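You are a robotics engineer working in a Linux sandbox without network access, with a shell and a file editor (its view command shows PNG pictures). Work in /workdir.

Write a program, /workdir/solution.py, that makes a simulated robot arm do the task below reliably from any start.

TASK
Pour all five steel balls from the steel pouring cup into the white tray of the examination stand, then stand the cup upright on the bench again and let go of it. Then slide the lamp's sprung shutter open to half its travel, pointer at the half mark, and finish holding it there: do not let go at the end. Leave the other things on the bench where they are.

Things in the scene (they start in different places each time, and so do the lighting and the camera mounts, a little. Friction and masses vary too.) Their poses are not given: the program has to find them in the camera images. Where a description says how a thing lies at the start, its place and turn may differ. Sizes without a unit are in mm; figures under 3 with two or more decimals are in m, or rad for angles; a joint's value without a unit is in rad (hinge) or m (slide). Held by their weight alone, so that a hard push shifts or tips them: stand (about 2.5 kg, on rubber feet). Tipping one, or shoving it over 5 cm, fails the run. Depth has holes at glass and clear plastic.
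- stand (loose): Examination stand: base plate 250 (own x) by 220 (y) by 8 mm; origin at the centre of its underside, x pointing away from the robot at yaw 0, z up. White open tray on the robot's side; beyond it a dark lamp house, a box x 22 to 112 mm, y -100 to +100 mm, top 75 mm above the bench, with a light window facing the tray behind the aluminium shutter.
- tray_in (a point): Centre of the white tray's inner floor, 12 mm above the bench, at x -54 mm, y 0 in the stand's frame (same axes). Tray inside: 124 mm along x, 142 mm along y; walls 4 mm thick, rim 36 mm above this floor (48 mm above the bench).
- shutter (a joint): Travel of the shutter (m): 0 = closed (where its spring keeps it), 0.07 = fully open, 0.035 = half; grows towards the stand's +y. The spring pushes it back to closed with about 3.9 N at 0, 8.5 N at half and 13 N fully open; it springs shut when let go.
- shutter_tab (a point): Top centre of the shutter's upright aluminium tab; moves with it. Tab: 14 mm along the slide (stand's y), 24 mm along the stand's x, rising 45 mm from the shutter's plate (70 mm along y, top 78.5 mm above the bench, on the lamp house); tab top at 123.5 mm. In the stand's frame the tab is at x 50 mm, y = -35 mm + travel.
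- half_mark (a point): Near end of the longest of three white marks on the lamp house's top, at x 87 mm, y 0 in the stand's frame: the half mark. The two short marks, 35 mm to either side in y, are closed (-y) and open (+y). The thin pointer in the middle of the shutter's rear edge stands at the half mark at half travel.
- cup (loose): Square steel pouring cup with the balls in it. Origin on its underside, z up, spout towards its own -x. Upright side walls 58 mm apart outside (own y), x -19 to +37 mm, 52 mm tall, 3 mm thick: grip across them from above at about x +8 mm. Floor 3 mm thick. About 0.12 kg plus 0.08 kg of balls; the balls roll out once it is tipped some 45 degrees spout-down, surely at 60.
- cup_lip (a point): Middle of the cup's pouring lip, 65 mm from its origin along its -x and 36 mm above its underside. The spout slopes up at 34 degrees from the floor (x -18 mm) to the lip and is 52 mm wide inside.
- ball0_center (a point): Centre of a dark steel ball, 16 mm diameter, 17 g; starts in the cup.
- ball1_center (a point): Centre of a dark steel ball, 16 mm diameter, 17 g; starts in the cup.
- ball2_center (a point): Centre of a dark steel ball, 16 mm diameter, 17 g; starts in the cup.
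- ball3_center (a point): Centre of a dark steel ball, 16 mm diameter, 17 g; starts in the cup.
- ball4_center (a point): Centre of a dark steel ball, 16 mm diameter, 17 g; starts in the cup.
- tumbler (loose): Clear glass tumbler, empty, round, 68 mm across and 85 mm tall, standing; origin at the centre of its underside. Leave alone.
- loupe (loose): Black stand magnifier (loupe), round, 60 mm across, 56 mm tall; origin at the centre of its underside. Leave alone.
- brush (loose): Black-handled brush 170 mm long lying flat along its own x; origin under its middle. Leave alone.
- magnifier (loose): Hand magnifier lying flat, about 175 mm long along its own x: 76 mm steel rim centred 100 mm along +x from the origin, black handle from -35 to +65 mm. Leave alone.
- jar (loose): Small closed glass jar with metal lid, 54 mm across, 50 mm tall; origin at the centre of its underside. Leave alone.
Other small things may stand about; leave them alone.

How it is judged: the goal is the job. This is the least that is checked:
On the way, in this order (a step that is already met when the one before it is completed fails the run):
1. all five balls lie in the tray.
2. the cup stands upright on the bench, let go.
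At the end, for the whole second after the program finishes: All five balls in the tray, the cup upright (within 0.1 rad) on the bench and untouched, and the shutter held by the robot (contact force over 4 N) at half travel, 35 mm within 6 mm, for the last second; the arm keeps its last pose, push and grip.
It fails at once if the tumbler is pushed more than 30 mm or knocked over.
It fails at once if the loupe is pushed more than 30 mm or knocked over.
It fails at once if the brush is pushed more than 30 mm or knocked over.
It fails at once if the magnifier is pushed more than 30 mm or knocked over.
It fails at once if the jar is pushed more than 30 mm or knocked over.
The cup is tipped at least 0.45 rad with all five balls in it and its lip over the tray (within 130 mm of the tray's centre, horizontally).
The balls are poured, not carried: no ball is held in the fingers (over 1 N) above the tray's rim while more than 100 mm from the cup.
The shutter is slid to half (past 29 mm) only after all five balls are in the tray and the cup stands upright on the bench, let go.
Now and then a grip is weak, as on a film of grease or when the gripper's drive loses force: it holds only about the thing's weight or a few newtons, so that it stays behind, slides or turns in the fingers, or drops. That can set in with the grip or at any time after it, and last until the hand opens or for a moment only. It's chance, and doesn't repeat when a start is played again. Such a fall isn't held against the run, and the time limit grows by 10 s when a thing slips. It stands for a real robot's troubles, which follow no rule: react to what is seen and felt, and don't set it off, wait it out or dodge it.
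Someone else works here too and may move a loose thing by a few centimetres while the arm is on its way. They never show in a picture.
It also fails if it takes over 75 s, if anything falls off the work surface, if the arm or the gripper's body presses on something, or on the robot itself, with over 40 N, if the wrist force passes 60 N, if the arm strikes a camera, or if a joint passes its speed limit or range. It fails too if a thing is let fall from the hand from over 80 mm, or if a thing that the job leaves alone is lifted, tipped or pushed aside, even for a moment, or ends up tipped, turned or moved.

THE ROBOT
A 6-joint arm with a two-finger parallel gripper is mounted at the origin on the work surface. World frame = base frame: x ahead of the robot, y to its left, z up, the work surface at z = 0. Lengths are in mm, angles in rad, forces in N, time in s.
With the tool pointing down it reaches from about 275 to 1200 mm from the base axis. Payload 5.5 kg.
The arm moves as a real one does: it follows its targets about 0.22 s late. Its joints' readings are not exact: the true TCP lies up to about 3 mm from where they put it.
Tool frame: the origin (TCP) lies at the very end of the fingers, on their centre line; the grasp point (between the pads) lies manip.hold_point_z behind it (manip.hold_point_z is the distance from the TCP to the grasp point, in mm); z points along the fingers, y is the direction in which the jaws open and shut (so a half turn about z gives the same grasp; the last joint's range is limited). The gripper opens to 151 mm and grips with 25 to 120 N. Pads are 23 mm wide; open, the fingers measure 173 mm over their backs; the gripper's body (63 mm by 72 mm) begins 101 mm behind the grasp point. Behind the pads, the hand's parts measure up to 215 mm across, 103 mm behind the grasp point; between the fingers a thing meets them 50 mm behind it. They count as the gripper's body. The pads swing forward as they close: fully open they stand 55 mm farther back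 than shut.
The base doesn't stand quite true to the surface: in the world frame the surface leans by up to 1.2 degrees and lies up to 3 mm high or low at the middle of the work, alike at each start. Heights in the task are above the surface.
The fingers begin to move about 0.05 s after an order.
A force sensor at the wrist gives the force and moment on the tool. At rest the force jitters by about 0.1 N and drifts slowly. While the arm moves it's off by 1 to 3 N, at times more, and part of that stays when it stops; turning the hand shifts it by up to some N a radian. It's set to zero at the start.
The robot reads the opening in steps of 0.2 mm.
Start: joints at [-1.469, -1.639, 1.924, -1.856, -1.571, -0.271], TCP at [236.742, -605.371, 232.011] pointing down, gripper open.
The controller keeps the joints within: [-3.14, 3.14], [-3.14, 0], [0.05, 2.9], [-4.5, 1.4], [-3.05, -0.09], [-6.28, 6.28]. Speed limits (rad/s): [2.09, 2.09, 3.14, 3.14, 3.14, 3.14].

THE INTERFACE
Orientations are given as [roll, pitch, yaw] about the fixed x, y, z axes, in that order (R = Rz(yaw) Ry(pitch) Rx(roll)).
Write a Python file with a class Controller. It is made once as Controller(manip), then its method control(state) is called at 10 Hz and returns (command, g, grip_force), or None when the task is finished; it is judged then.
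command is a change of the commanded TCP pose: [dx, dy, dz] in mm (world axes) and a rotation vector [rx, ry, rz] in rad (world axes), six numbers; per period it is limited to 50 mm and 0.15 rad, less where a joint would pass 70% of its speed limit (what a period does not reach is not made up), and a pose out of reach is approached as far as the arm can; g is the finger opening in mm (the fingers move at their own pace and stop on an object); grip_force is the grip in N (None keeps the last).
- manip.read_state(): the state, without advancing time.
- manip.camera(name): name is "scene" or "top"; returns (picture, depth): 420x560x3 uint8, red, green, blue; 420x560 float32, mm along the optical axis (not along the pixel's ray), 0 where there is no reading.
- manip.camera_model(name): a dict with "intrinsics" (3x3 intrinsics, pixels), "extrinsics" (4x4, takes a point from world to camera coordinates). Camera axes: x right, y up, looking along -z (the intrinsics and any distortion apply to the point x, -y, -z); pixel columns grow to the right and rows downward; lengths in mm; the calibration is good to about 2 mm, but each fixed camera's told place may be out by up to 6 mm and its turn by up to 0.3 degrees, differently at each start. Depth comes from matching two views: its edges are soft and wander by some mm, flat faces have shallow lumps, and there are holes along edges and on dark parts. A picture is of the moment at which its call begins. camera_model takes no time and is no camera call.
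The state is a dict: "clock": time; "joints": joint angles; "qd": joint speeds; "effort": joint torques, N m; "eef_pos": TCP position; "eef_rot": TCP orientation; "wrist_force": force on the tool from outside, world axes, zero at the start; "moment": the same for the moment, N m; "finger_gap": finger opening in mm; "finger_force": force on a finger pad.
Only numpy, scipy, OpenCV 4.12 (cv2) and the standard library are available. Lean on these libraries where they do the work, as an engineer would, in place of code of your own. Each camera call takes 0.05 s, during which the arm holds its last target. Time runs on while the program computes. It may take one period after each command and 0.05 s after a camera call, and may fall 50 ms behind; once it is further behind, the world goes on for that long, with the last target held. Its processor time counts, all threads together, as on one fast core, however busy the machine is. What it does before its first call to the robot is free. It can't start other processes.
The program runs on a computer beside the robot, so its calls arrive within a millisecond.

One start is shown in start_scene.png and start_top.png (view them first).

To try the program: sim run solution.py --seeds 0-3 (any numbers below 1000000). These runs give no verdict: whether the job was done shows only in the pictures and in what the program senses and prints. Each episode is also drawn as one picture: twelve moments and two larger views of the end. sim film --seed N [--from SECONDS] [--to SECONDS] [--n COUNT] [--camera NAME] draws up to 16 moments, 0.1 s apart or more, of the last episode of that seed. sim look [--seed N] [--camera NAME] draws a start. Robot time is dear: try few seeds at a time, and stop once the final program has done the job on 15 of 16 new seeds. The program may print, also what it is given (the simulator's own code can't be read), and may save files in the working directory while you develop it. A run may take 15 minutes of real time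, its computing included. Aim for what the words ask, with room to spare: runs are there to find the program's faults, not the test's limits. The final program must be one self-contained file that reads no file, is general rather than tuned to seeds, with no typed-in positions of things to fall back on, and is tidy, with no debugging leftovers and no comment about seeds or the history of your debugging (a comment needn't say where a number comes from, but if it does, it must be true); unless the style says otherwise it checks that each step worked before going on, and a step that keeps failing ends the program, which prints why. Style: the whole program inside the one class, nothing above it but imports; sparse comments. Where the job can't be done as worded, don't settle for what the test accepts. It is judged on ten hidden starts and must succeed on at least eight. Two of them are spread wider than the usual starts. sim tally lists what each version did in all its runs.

View /workdir/start_scene.png

View /workdir/start_top.png

```bash
cd /workdir; ls -la; sim --help; sim run --help; sim film --help; sim look --help; python3 -V; nproc
```

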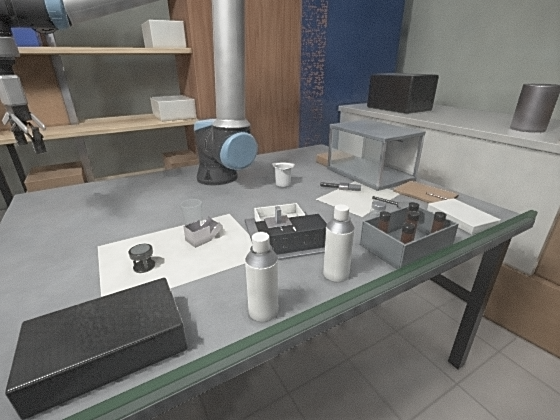

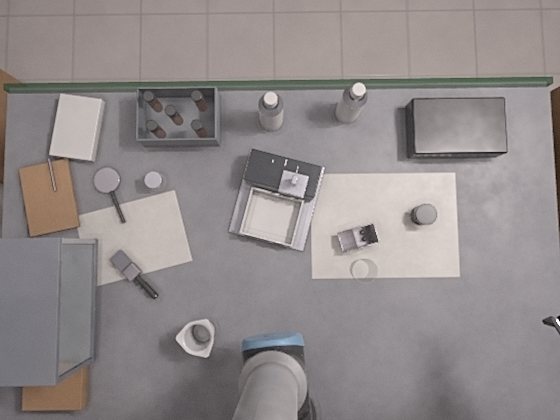

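```text
total 640
drwxr-xr-x  3 agent agent   4096 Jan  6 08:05 .
drwxr-xr-x 23 root  root    4096 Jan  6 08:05 ..
drwxr-xr-x  2 agent agent   4096 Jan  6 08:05 pics
-rw-r--r--  1 agent agent 359275 Jan  1  1970 start_scene.png
-rw-r--r--  1 agent agent 281601 Jan  1  1970 start_top.png
usage: sim [-h] {run,look,film,tally} ...

positional arguments:
  {run,look,film,tally}

options:
  -h, --help            show this help message and exit
usage: sim run [-h] [--seeds SEEDS] [--film] program

positional arguments:
  program

options:
  -h, --help     show this help message and exit
  --seeds SEEDS
  --film
usage: sim film [-h] [--seed SEED] [--from START] [--to STOP] [--n N]
                [--camera CAMERA]

options:
  -h, --help       show this help message and exit
  --seed SEED
  --from START
  --to STOP
  --n N
  --camera CAMERA
usage: sim look [-h] [--seed SEED] [--camera CAMERA]

options:
  -h, --help       show this help message and exit
  --seed SEED
  --camera CAMERA
Python 3.13.15
4
```

```bash
cd /workdir; mkdir -p dev data; cat > dev/cap.py <<'E'
import numpy as np, pickle, os, glob
class Controller:
    def __init__(s, manip):
        s.m=manip
    def control(s, st):
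        m=s.m
        d={'state':st,'hold':m.hold_point_z}
        for c in('top','scene'):
            d[c]=[m.camera(c) for _ in range(3)]
            d[c+'_m']=m.camera_model(c)
        n=len(glob.glob('/workdir/data/cap*.pkl'))
        pickle.dump(d,open('/workdir/data/cap%02d.pkl'%n,'wb'))
        print(n,st,d['hold'],d['top_m'],d['scene_m'],[a for a in dir(m) if a[0]!='_'])
        return None
E
sim run dev/cap.py --seeds 0; ls pics data
```

```text
seed 0: ran (1.6 s)
  peaks (forces smoothed over 0.04 s; joint_speed as a share of its limit): {'wrist_N': 0.04, 'joint_speed': 0.0}
  printed:
    0 {'clock': 0.0, 'joints': array([-1.46900721, -1.63870378,  1.92421362, -1.85629714, -1.57080097,
           -0.27101872]), 'qd': array([ 0.00033901, -0.00025399, -0.00098064, -0.00045143, -0.00037248,
            0.00016839]), 'effort': array([ 3.53031963e-01, -4.03628159e+01, -4.71536546e+01, -4.52982713e+00,
            2.15296953e-03,  2.86250337e-03]), 'eef_pos': array([ 236.73659298, -605.36376171,  232.00380309]), 'eef_rot': array([ 3.14159059e+00,  9.93471766e-06, -1.19798849e+00]), 'wrist_force': array([0., 0., 0.]), 'moment': array([-6.73817462e-05, -9.48082696e-04,  5.73505083e-04]), 'finger_force': 0.0, 'finger_gap': 150.72} 18.0 {'intrinsics': array([[428.26343919,   0.        , 274.90154303],
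           [  0.        , 428.26343919, 211.10883079],
           [  0.        ,   0.        ,   1.        ]]), 'extrinsics': array([[-7.32316046e-03, -9.99948437e-01,  7.03529156e-03,
             5.02203064e-01],
           [ 9.95195819e-01, -6.60110003e-03,  9.76816679e-02,
            -5.92428700e+02],
           [-9.76301904e-02,  7.71683127e-03,  9.95192844e-01,
            -1.17943660e+03],
           [ 0.00000000e+00,  0.00000000e+00,  0.00000000e+00,
             1.00000000e+00]])} {'intrinsics': array([[307.07095281,   0.        , 276.45571478],
           [  0.        , 307.07095281, 204.38522884],
           [  0.        ,   0.        ,   1.        ]]), 'extrinsics': array([[ 4.92972905e-01,  8.70041585e-01, -2.31427911e-03,
            -2.92499943e+02],
           [-3.77740146e-01,  2.16425420e-01,  9.00262417e-01,
             1.32432147e+02],
           [ 7.83766609e-01, -4.42930783e-01,  4.35341503e-01,
            -1.42707756e+03],
           [ 0.00000000e+00,  0.00000000e+00,  0.00000000e+00,
             1.00000000e+00]])} ['Unreachable', 'camera', 'camera_model', 'hold_point_z', 'read_state']
1 run
data:
cap00.pkl

pics:
```

```bash
cd /workdir; sim run dev/cap.py --seeds 1-11 | grep seed; ls pics data; cat > dev/v.py <<'E'
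import pickle,glob,numpy as np,cv2
ds=[pickle.load(open(f,'rb')) for f in sorted(glob.glob('data/cap*.pkl'))]
for c in('top','scene'):
    ims=[d[c][0][0][...,::-1] for d in ds]
    cv2.imwrite(f'pics/all_{c}.png',np.vstack([np.hstack(ims[i:i+3]) for i in range(0,12,3)]))
for d in ds:
    for c in('top','scene'):
        m=d[c+'_m'];print(c,np.linalg.inv(m['extrinsics'])[:3,3].round(),m['intrinsics'][[0,0,1],[0,2,2]].round(1),list(m))
E
python3 dev/v.py
```

```text
seed 1: ran (1.6 s)
seed 2: ran (1.6 s)
seed 3: ran (1.6 s)
seed 4: ran (1.6 s)
seed 5: ran (1.6 s)
seed 6: ran (1.6 s)
seed 7: ran (1.6 s)
seed 8: ran (1.6 s)
seed 9: ran (1.6 s)
seed 10: ran (1.6 s)
seed 11: ran (1.6 s)
data:
cap00.pkl
cap01.pkl
cap02.pkl
cap03.pkl
cap04.pkl
cap05.pkl
cap06.pkl
cap07.pkl
cap08.pkl
cap09.pkl
cap10.pkl
cap11.pkl

pics:
top [ 474.    6. 1232.] [428.3 274.9 211.1] ['intrinsics', 'extrinsics']
scene [1313. -406.  501.] [307.1 276.5 204.4] ['intrinsics', 'extrinsics']
top [ 458.    3. 1256.] [428.3 274.9 211.1] ['intrinsics', 'extrinsics']
scene [1329. -391.  488.] [307.1 276.5 204.4] ['intrinsics', 'extrinsics']
top [ 468.   33. 1258.] [428.3 274.9 211.1] ['intrinsics', 'extrinsics']
scene [1332. -400.  487.] [307.1 276.5 204.4] ['intrinsics', 'extrinsics']
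top [ 457.   16. 1253.] [428.3 274.9 211.1] ['intrinsics', 'extrinsics']
scene [1315. -428.  463.] [307.1 276.5 204.4] ['intrinsics', 'extrinsics']
top [ 482.   17. 1259.] [428.3 274.9 211.1] ['intrinsics', 'extrinsics']
scene [1331. -416.  488.] [307.1 276.5 204.4] ['intrinsics', 'extrinsics']
top [ 494.    2. 1246.] [428.3 274.9 211.1] ['intrinsics', 'extrinsics']
scene [1314. -412.  494.] [307.1 276.5 204.4] ['intrinsics', 'extrinsics']
top [ 454.    7. 1237.] [428.3 274.9 211.1] ['intrinsics', 'extrinsics']
scene [1307. -424.  462.] [307.1 276.5 204.4] ['intrinsics', 'extrinsics']
top [ 489.   25. 1248.] [428.3 274.9 211.1] ['intrinsics', 'extrinsics']
scene [1346. -407.  462.] [307.1 276.5 204.4] ['intrinsics', 'extrinsics']
top [ 467.   28. 1244.] [428.3 274.9 211.1] ['intrinsics', 'extrinsics']
scene [1319. -419.  487.] [307.1 276.5 204.4] ['intrinsics', 'extrinsics']
top [ 467.   16. 1257.] [428.3 274.9 211.1] ['intrinsics', 'extrinsics']
scene [1320. -399.  474.] [307.1 276.5 204.4] ['intrinsics', 'extrinsics']
top [ 494.    7. 1263.] [428.3 274.9 211.1] ['intrinsics', 'extrinsics']
scene [1316. -401.  485.] [307.1 276.5 204.4] ['intrinsics', 'extrinsics']
top [ 464.    8. 1263.] [428.3 274.9 211.1] ['intrinsics', 'extrinsics']
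scene [1307. -390.  486.] [307.1 276.5 204.4] ['intrinsics', 'extrinsics']
```

View /workdir/pics/all_top.png

View /workdir/pics/all_scene.png

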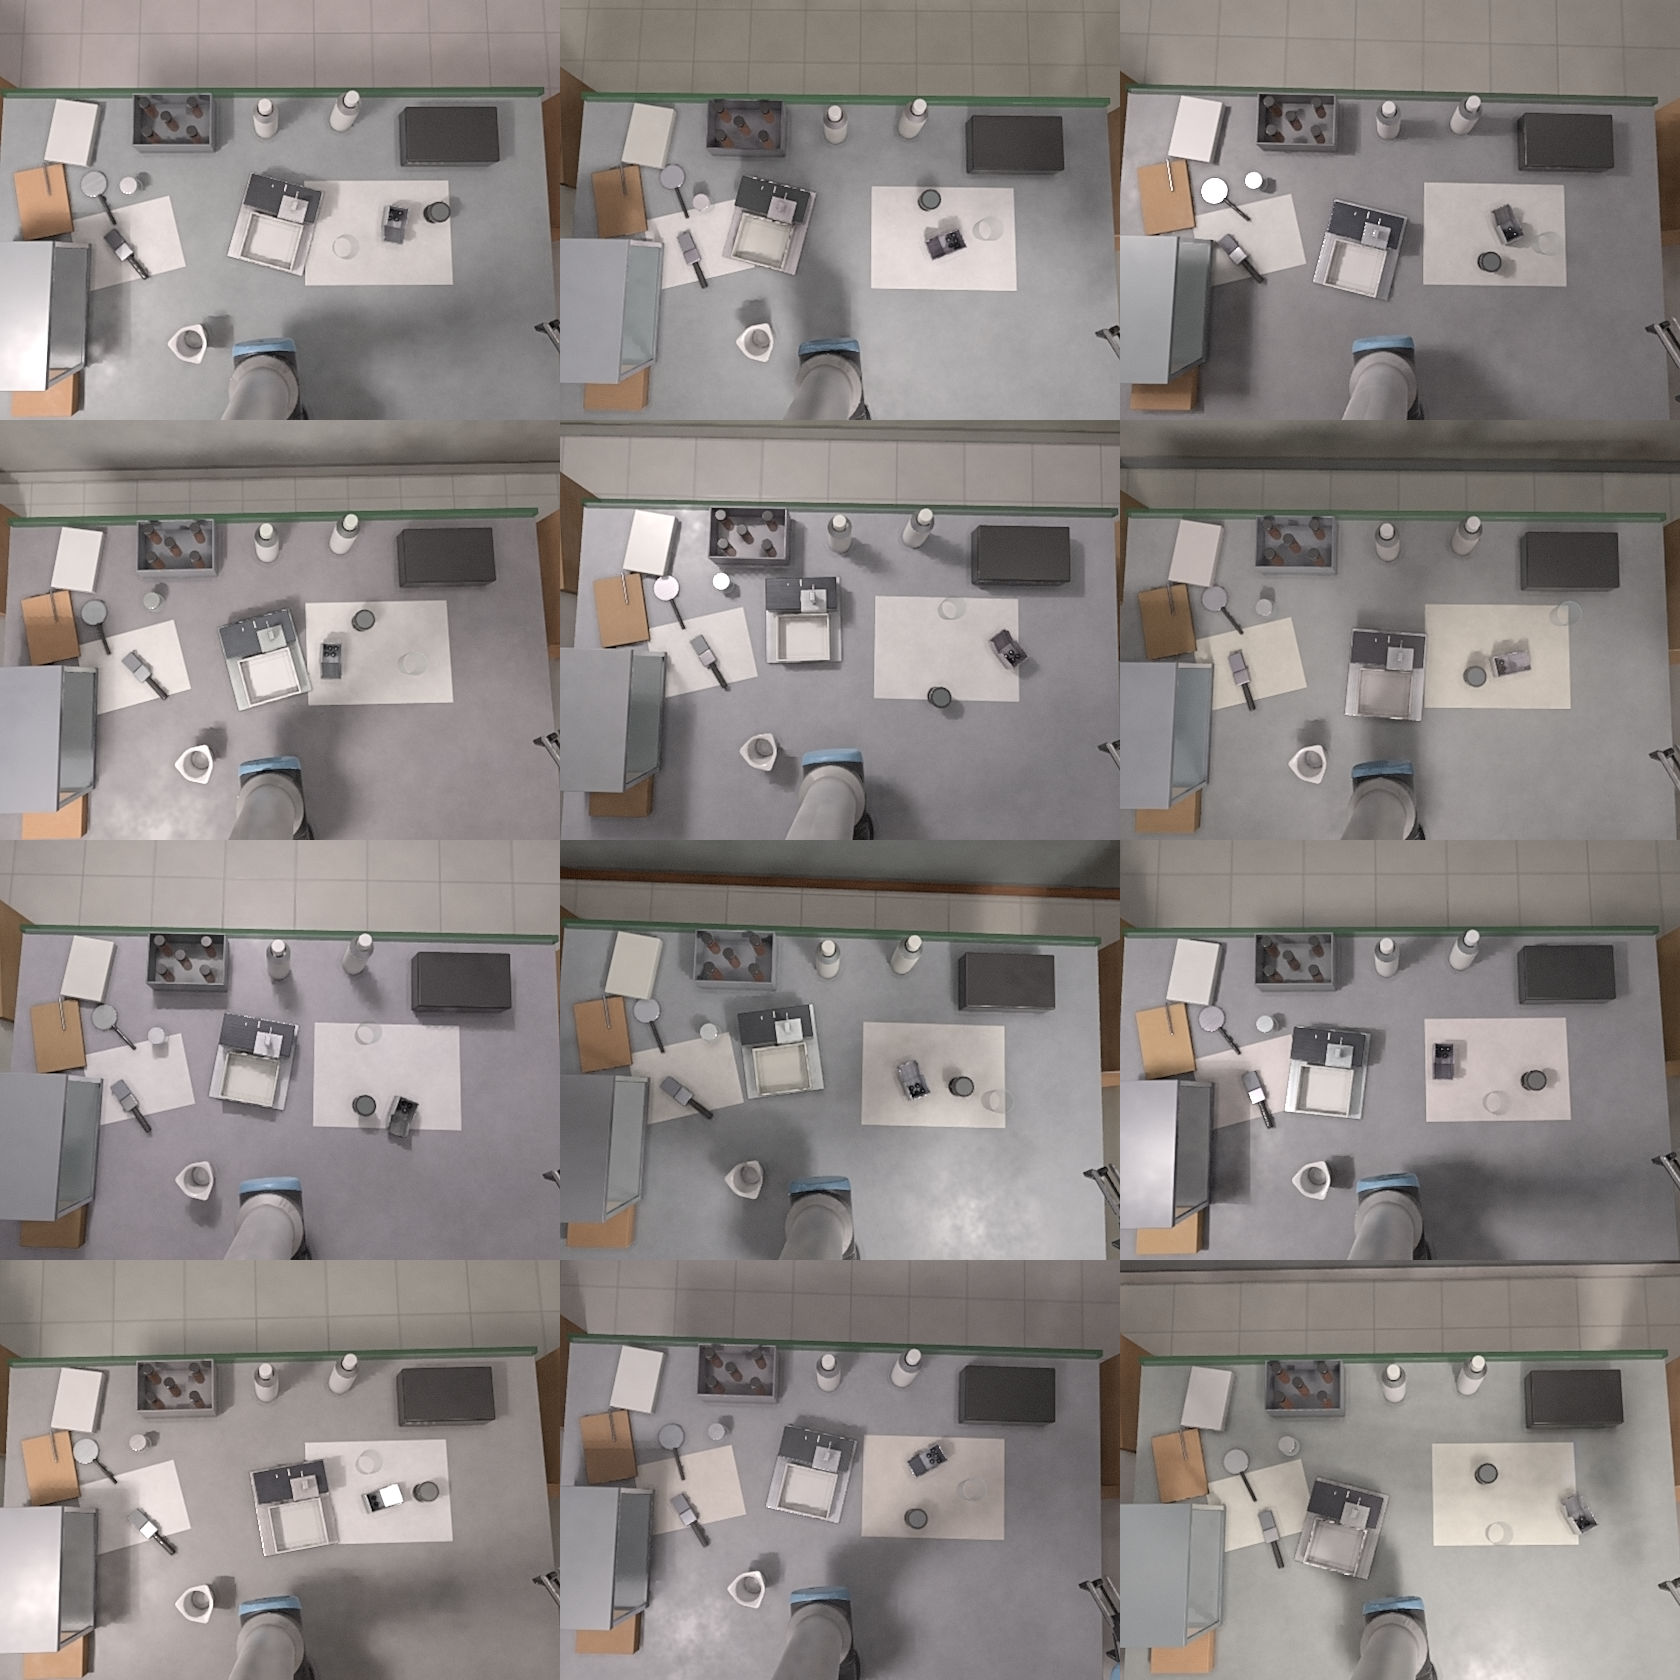

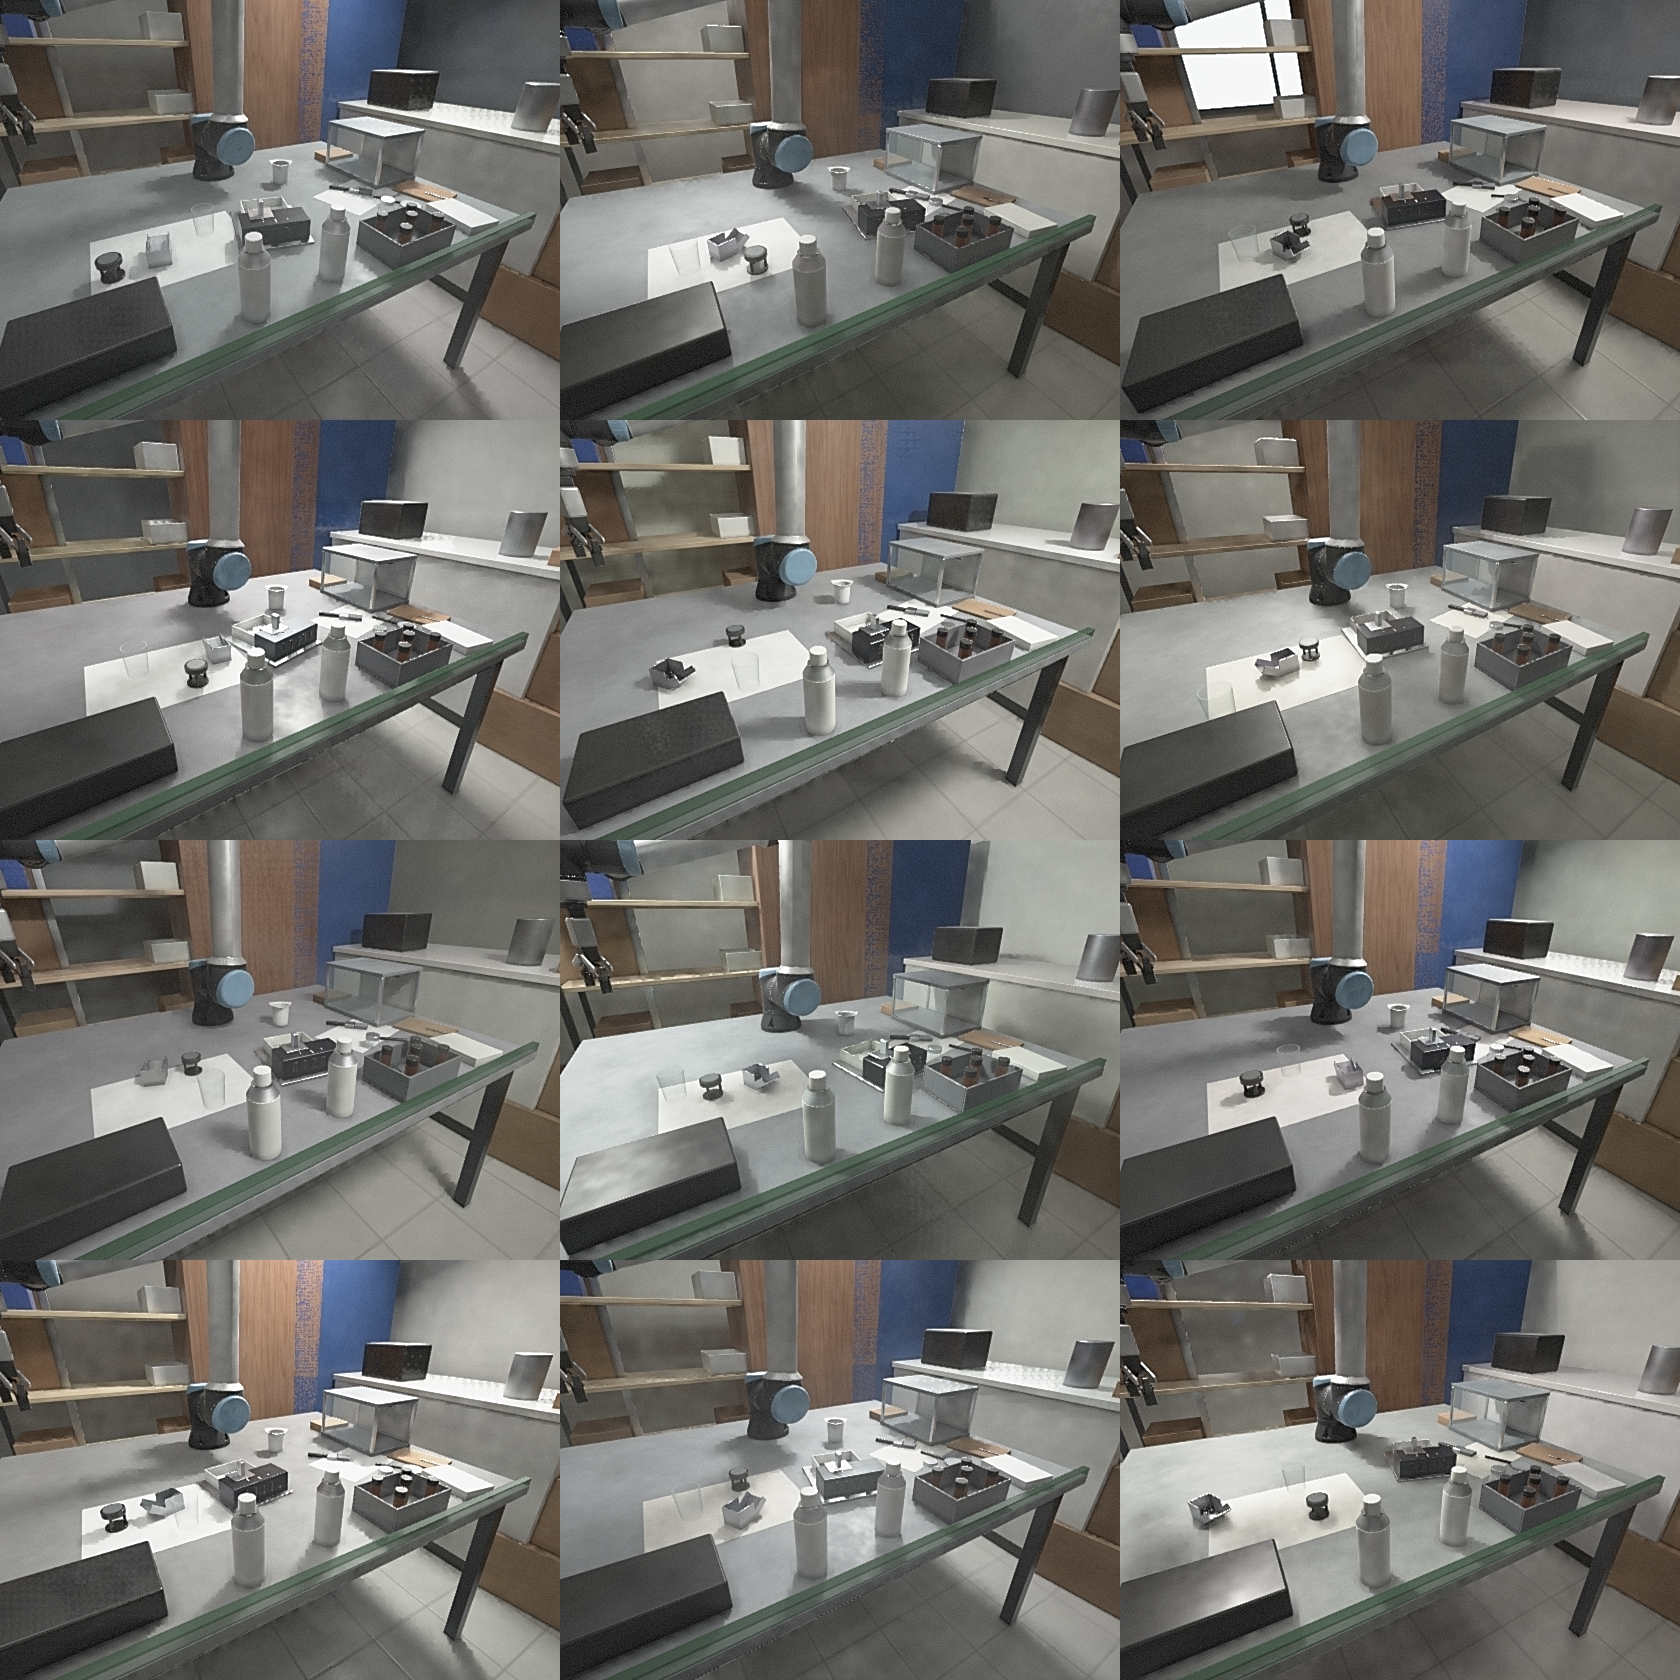

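```bash
cd /workdir; cat > dev/lib.py <<'E'
import pickle,glob,numpy as np,cv2
ds=[pickle.load(open(f,'rb')) for f in sorted(glob.glob('/workdir/data/cap*.pkl'))]
def cloud(dep,m):
    K=m['intrinsics'];T=np.linalg.inv(m['extrinsics'])
    v,u=np.mgrid[:420,:560]
    P=np.stack([(u-K[0,2])/K[0,0]*dep,-(v-K[1,2])/K[1,1]*dep,-dep],-1)
    return P@T[:3,:3].T+T[:3,3]
def plane(P,ok):
    q=P[ok&(abs(P[...,2])<25)&(P[...,0]>150)&(P[...,0]<900)&(abs(P[...,1])<700)]
    A=np.c_[q[:,:2],np.ones(len(q))];k=np.ones(len(q),bool)
    for t in(10,6,4,3,3):
        c=np.linalg.lstsq(A[k],q[k,2],rcond=None)[0];r=q[:,2]-A@c;k=abs(r)<t
    return c,r[k].std()
E
cat > dev/v2.py <<'E'
from lib import *
rows=[]
for i,d in enumerate(ds):
  for c in('top','scene'):
    im,dep=d[c][0];P=cloud(dep,d[c+'_m']);pl,s=plane(P,dep>0)
    dd=d[c][1][1];k=(dd>0)&(dep>0)&(dep<1500)
    print(i,c,pl.round(4),(pl@[600,-150,1]).round(1),s.round(2),np.median(abs(dd-dep)[k]))
    if c=='top' and i in (0,1,8):
        h=P[...,2]-P[...,:2]@pl[:2]-pl[2]
        v=cv2.applyColorMap(np.clip((h+10)*2.2,0,255).astype('u1'),cv2.COLORMAP_TURBO);v[dep==0]=0
        s=np.s_[160:300,170:470]
        rows.append(cv2.resize(np.hstack([im[s][...,::-1],v[s]]),None,fx=3,fy=3,interpolation=cv2.INTER_NEAREST))
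cv2.imwrite('pics/a.png',np.vstack(rows))
rows=[]
for i in(0,1,8):
    d=ds[i];c='scene';im,dep=d[c][0];P=cloud(dep,d[c+'_m']);pl,s=plane(P,dep>0)
    h=P[...,2]-P[...,:2]@pl[:2]-pl[2]
    v=cv2.applyColorMap(np.clip((h+10)*2.2,0,255).astype('u1'),cv2.COLORMAP_TURBO);v[dep==0]=0
    s=np.s_[170:310,70:370]
    rows.append(cv2.resize(np.hstack([im[s][...,::-1],v[s]]),None,fx=3,fy=3,interpolation=cv2.INTER_NEAREST))
cv2.imwrite('pics/b.png',np.vstack(rows))
E
python3 dev/v2.py
```

View /workdir/pics/a.png

View /workdir/pics/b.png

```text
0 top [-4.20000e-03 -3.10000e-03  1.05103e+01] 8.4 1.62 2.5679932
0 scene [-8.40000e-03 -6.00000e-04  1.20082e+01] 7.1 1.45 2.3101501
1 top [-4.900e-03 -4.000e-03 -4.972e+00] -7.3 1.64 2.6746826
1 scene [-7.0000e-03 -2.6000e-03  7.5411e+00] 3.7 1.44 2.3184814
2 top [-3.0000e-04 -4.0000e-03 -1.4636e+00] -1.1 1.63 2.6497803
2 scene [-0.0035  0.0012 -0.3835] -2.6 1.43 2.3052368
3 top [-5.3000e-03  3.0000e-04  2.6393e+00] -0.6 1.63 2.637085
3 scene [-4.4000e-03 -1.1000e-03 -2.0861e+00] -4.5 1.45 2.2583313
4 top [-3.9000e-03 -7.2000e-03  8.5299e+00] 7.3 1.63 2.6188965
4 scene [-2.1000e-03 -6.0000e-03 -2.5489e+00] -2.9 1.44 2.3389893
5 top [-0.0031 -0.0081  1.4097] 0.8 1.63 2.6381836
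5 scene [-0.0019 -0.0041  1.0296] 0.5 1.45 2.3086548
6 top [ 1.0000e-04 -5.1000e-03 -2.2412e+00] -1.4 1.63 2.5898438
6 scene [-7.5000e-03 -3.6000e-03  4.9673e+00] 1.0 1.42 2.2418213
7 top [-3.4000e-03 -4.0000e-03  6.0722e+00] 4.6 1.63 2.6115723
7 scene [-2.2000e-03 -7.9000e-03 -5.0642e+00] -5.2 1.43 2.2939453
8 top [-0.0038 -0.0036  2.7   ] 0.9 1.63 2.6107788
8 scene [-0.0071 -0.006   1.936 ] -1.4 1.44 2.2770996
9 top [-0.0028 -0.0045 -0.4274] -1.5 1.63 2.668457
9 scene [-3.1000e-03  1.0000e-04  1.2561e+00] -0.6 1.43 2.2739868
10 top [-4.5000e-03 -3.0000e-04 -2.4821e+00] -5.1 1.64 2.6964111
10 scene [-1.0000e-03 -2.9000e-03 -1.0839e+00] -1.3 1.45 2.3151855
11 top [-6.6000e-03 -5.3000e-03  6.3663e+00] 3.2 1.64 2.6513672
11 scene [-0.0066 -0.0051  2.6999] -0.5 1.43 2.2921143
```

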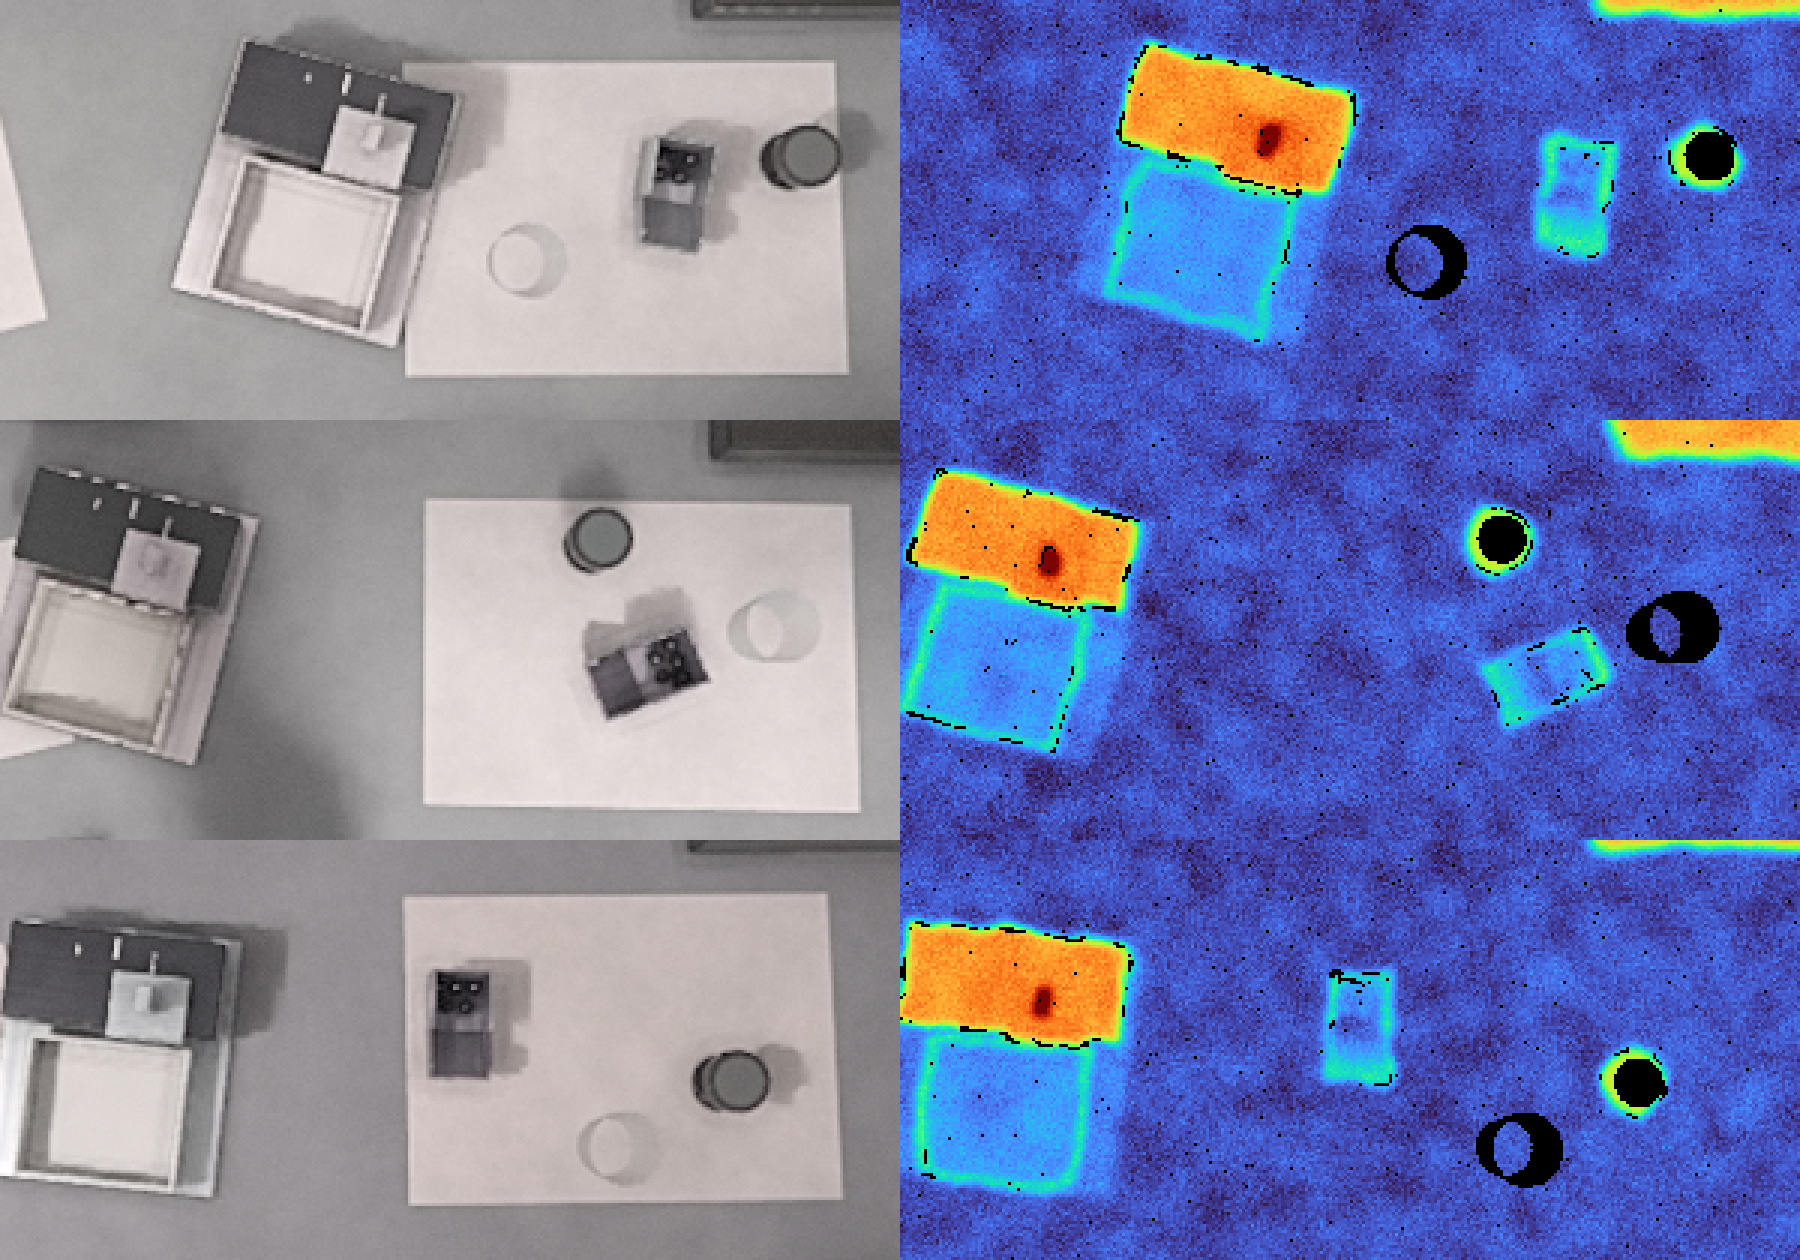

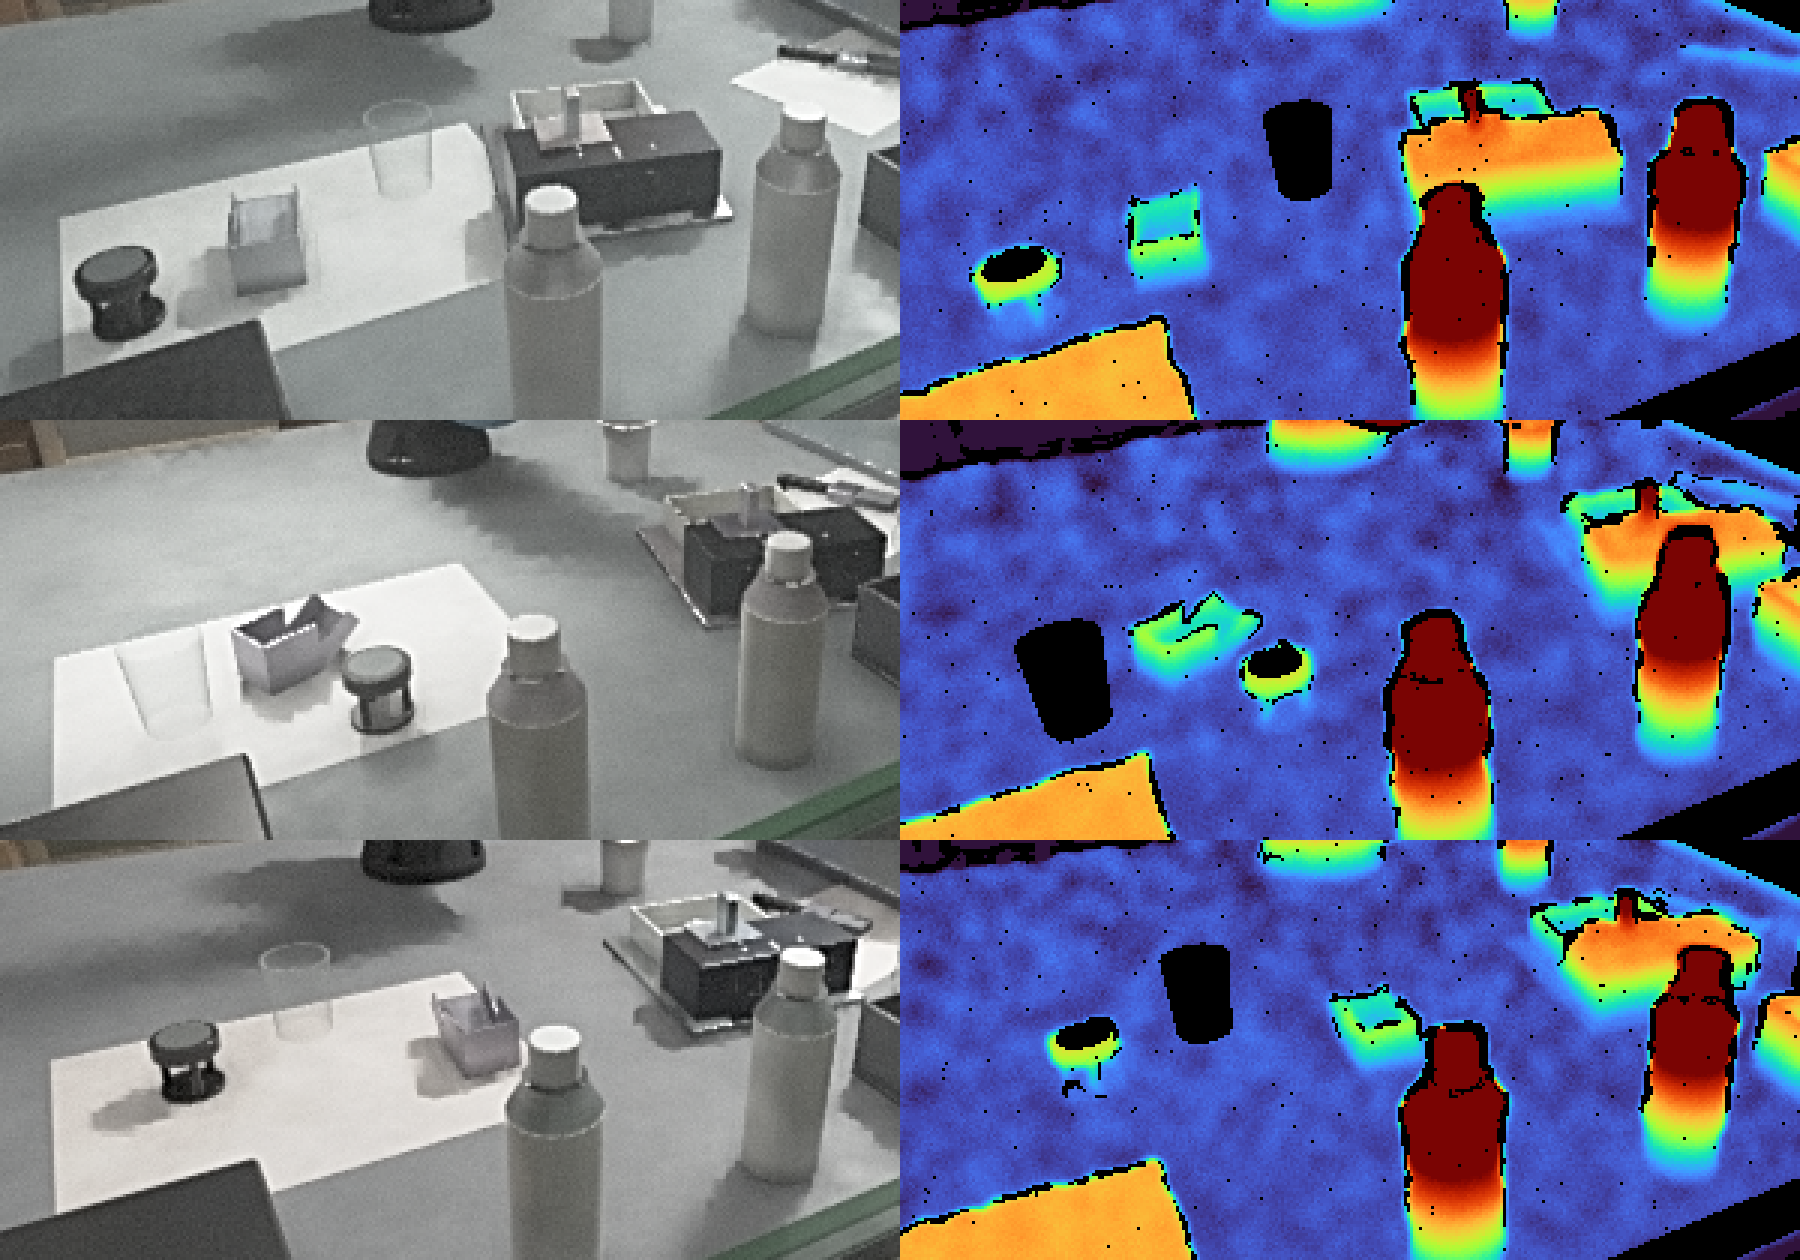

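```bash
cd /workdir; cat > dev/exp1.py <<'E'
import numpy as np, pickle
from scipy.spatial.transform import Rotation as Rot
class Controller:
    def __init__(s, manip):
        s.m=manip; s.gen=None; s.log=[]; s.pics=[]; s.g=151
    def control(s, st):
        s.st=st; s.log.append(st)
        if s.gen is None:
            s.p=st['eef_pos'].copy(); s.R=Rot.from_euler('xyz',st['eef_rot']); s.gen=s.run()
        c=next(s.gen,None)
        if c is None:
            pickle.dump((s.log,s.pics,{c:s.m.camera_model(c) for c in('top','scene')}),open('/workdir/data/exp1.pkl','wb')); return None
        return c,s.g,80
    def move(s,p,yaw,T):
        R=Rot.from_euler('xyz',[np.pi,0,yaw]); dp=np.array(p)-s.p; dr=(R*s.R.inv()).as_rotvec(); n=int(T*10)
        u=np.linspace(0,1,n+1);u=u*u*(3-2*u)
        for d in np.diff(u): yield np.r_[dp*d,dr*d]
        s.p=np.array(p,float);s.R=R
    def wait(s,n):
        for _ in range(n): yield np.zeros(6)
    def pic(s):
        s.pics.append((s.m.read_state(),{c:s.m.camera(c) for c in('scene','top')}))
    def run(s):
        s.g=0
        yield from s.move([300,-350,30],0,2); yield from s.wait(6)
        for g in(0,58,86):
            s.g=g; yield from s.wait(8); f0=s.st['wrist_force'][2]
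            while s.st['wrist_force'][2]-f0<4:
                s.p[2]-=1; yield np.array([0,0,-1,0,0,0.])
            print(g,s.st['finger_gap'],s.st['eef_pos'],s.p,s.st['wrist_force'],s.st['clock'])
            yield from s.move(s.p+[0,0,8],0,.3)
        yield from s.move([400,-350,200],0,1)
        yield from s.move([850,-400,200],0,2)
        for g in(0,58,86,151):
            s.g=g; yield from s.wait(9); s.pic()
        s.g=58
        yield from s.move([850,-400,200],-1.57,1.5); yield from s.wait(6); s.pic()
E
sim run dev/exp1.py --seeds 0; ls pics
cat > dev/v3.py <<'E'
from lib import *
from scipy.spatial.transform import Rotation as Rot
log,pics,M=pickle.load(open('data/exp1.pkl','rb'))
np.set_printoptions(precision=2,suppress=True,linewidth=200)
for s in log[::2]: print(round(s['clock'],2),s['eef_pos'],s['wrist_force'],s['moment'],s['finger_gap'],round(s['finger_force'],1))
o=[];o2=[]
for st,p in pics:
    im,dep=p['scene'];P=cloud(dep,M['scene'])[dep>0]
    R=Rot.from_euler('xyz',st['eef_rot']).as_matrix();Q=(P-st['eef_pos'])@R
    Q=Q[(abs(Q[:,0])<120)&(abs(Q[:,1])<120)&(Q[:,2]>-260)&(Q[:,2]<30)]
    c=np.full((600,360,3),255,'u1')
    for y in range(-80,81,20): cv2.line(c,(180+2*y,0),(180+2*y,600),(200,200,200))
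    for z in range(-260,1,20): cv2.line(c,(0,540+2*z),(360,540+2*z),(200,200,200) if z else (0,0,255))
    a=1 if st['eef_rot'][2]>-1 else 0
    for q in Q: cv2.circle(c,(int(180+2*q[a]),int(540+2*q[2])),1,(0,0,0),-1)
    o.append(c);o2.append(cv2.resize(im[0:260,50:230,::-1],None,fx=2,fy=2))
cv2.imwrite('pics/a.png',np.vstack([np.hstack(o),np.hstack(o2)]))
E
python3 dev/v3.py
```

View /workdir/pics/a.png

```text
seed 0: stopped at 6.66 s: the force at the wrist passed 60 N (6.66 s)
  peaks (forces smoothed over 0.04 s; joint_speed as a share of its limit): {'wrist_N': 62.65, 'joint_speed': 0.23}
  printed:
    0 0.0 [ 300.0256368  -350.29869424    0.5942925 ] [ 300. -350.   -2.] [-9.42242539 19.22998537 44.37304651] 6.6
seed 0 drawn, picture: /workdir/pics/film_13_0.png
1 run
a.png
all_scene.png
all_top.png
b.png
film_13_0.png
Traceback (most recent call last):
  File "/workdir/dev/v3.py", line 3, in <module>
    log,pics,M=pickle.load(open('data/exp1.pkl','rb'))
                           ~~~~^^^^^^^^^^^^^^^^^^^^^^
FileNotFoundError: [Errno 2] No such file or directory: 'data/exp1.pkl'
```

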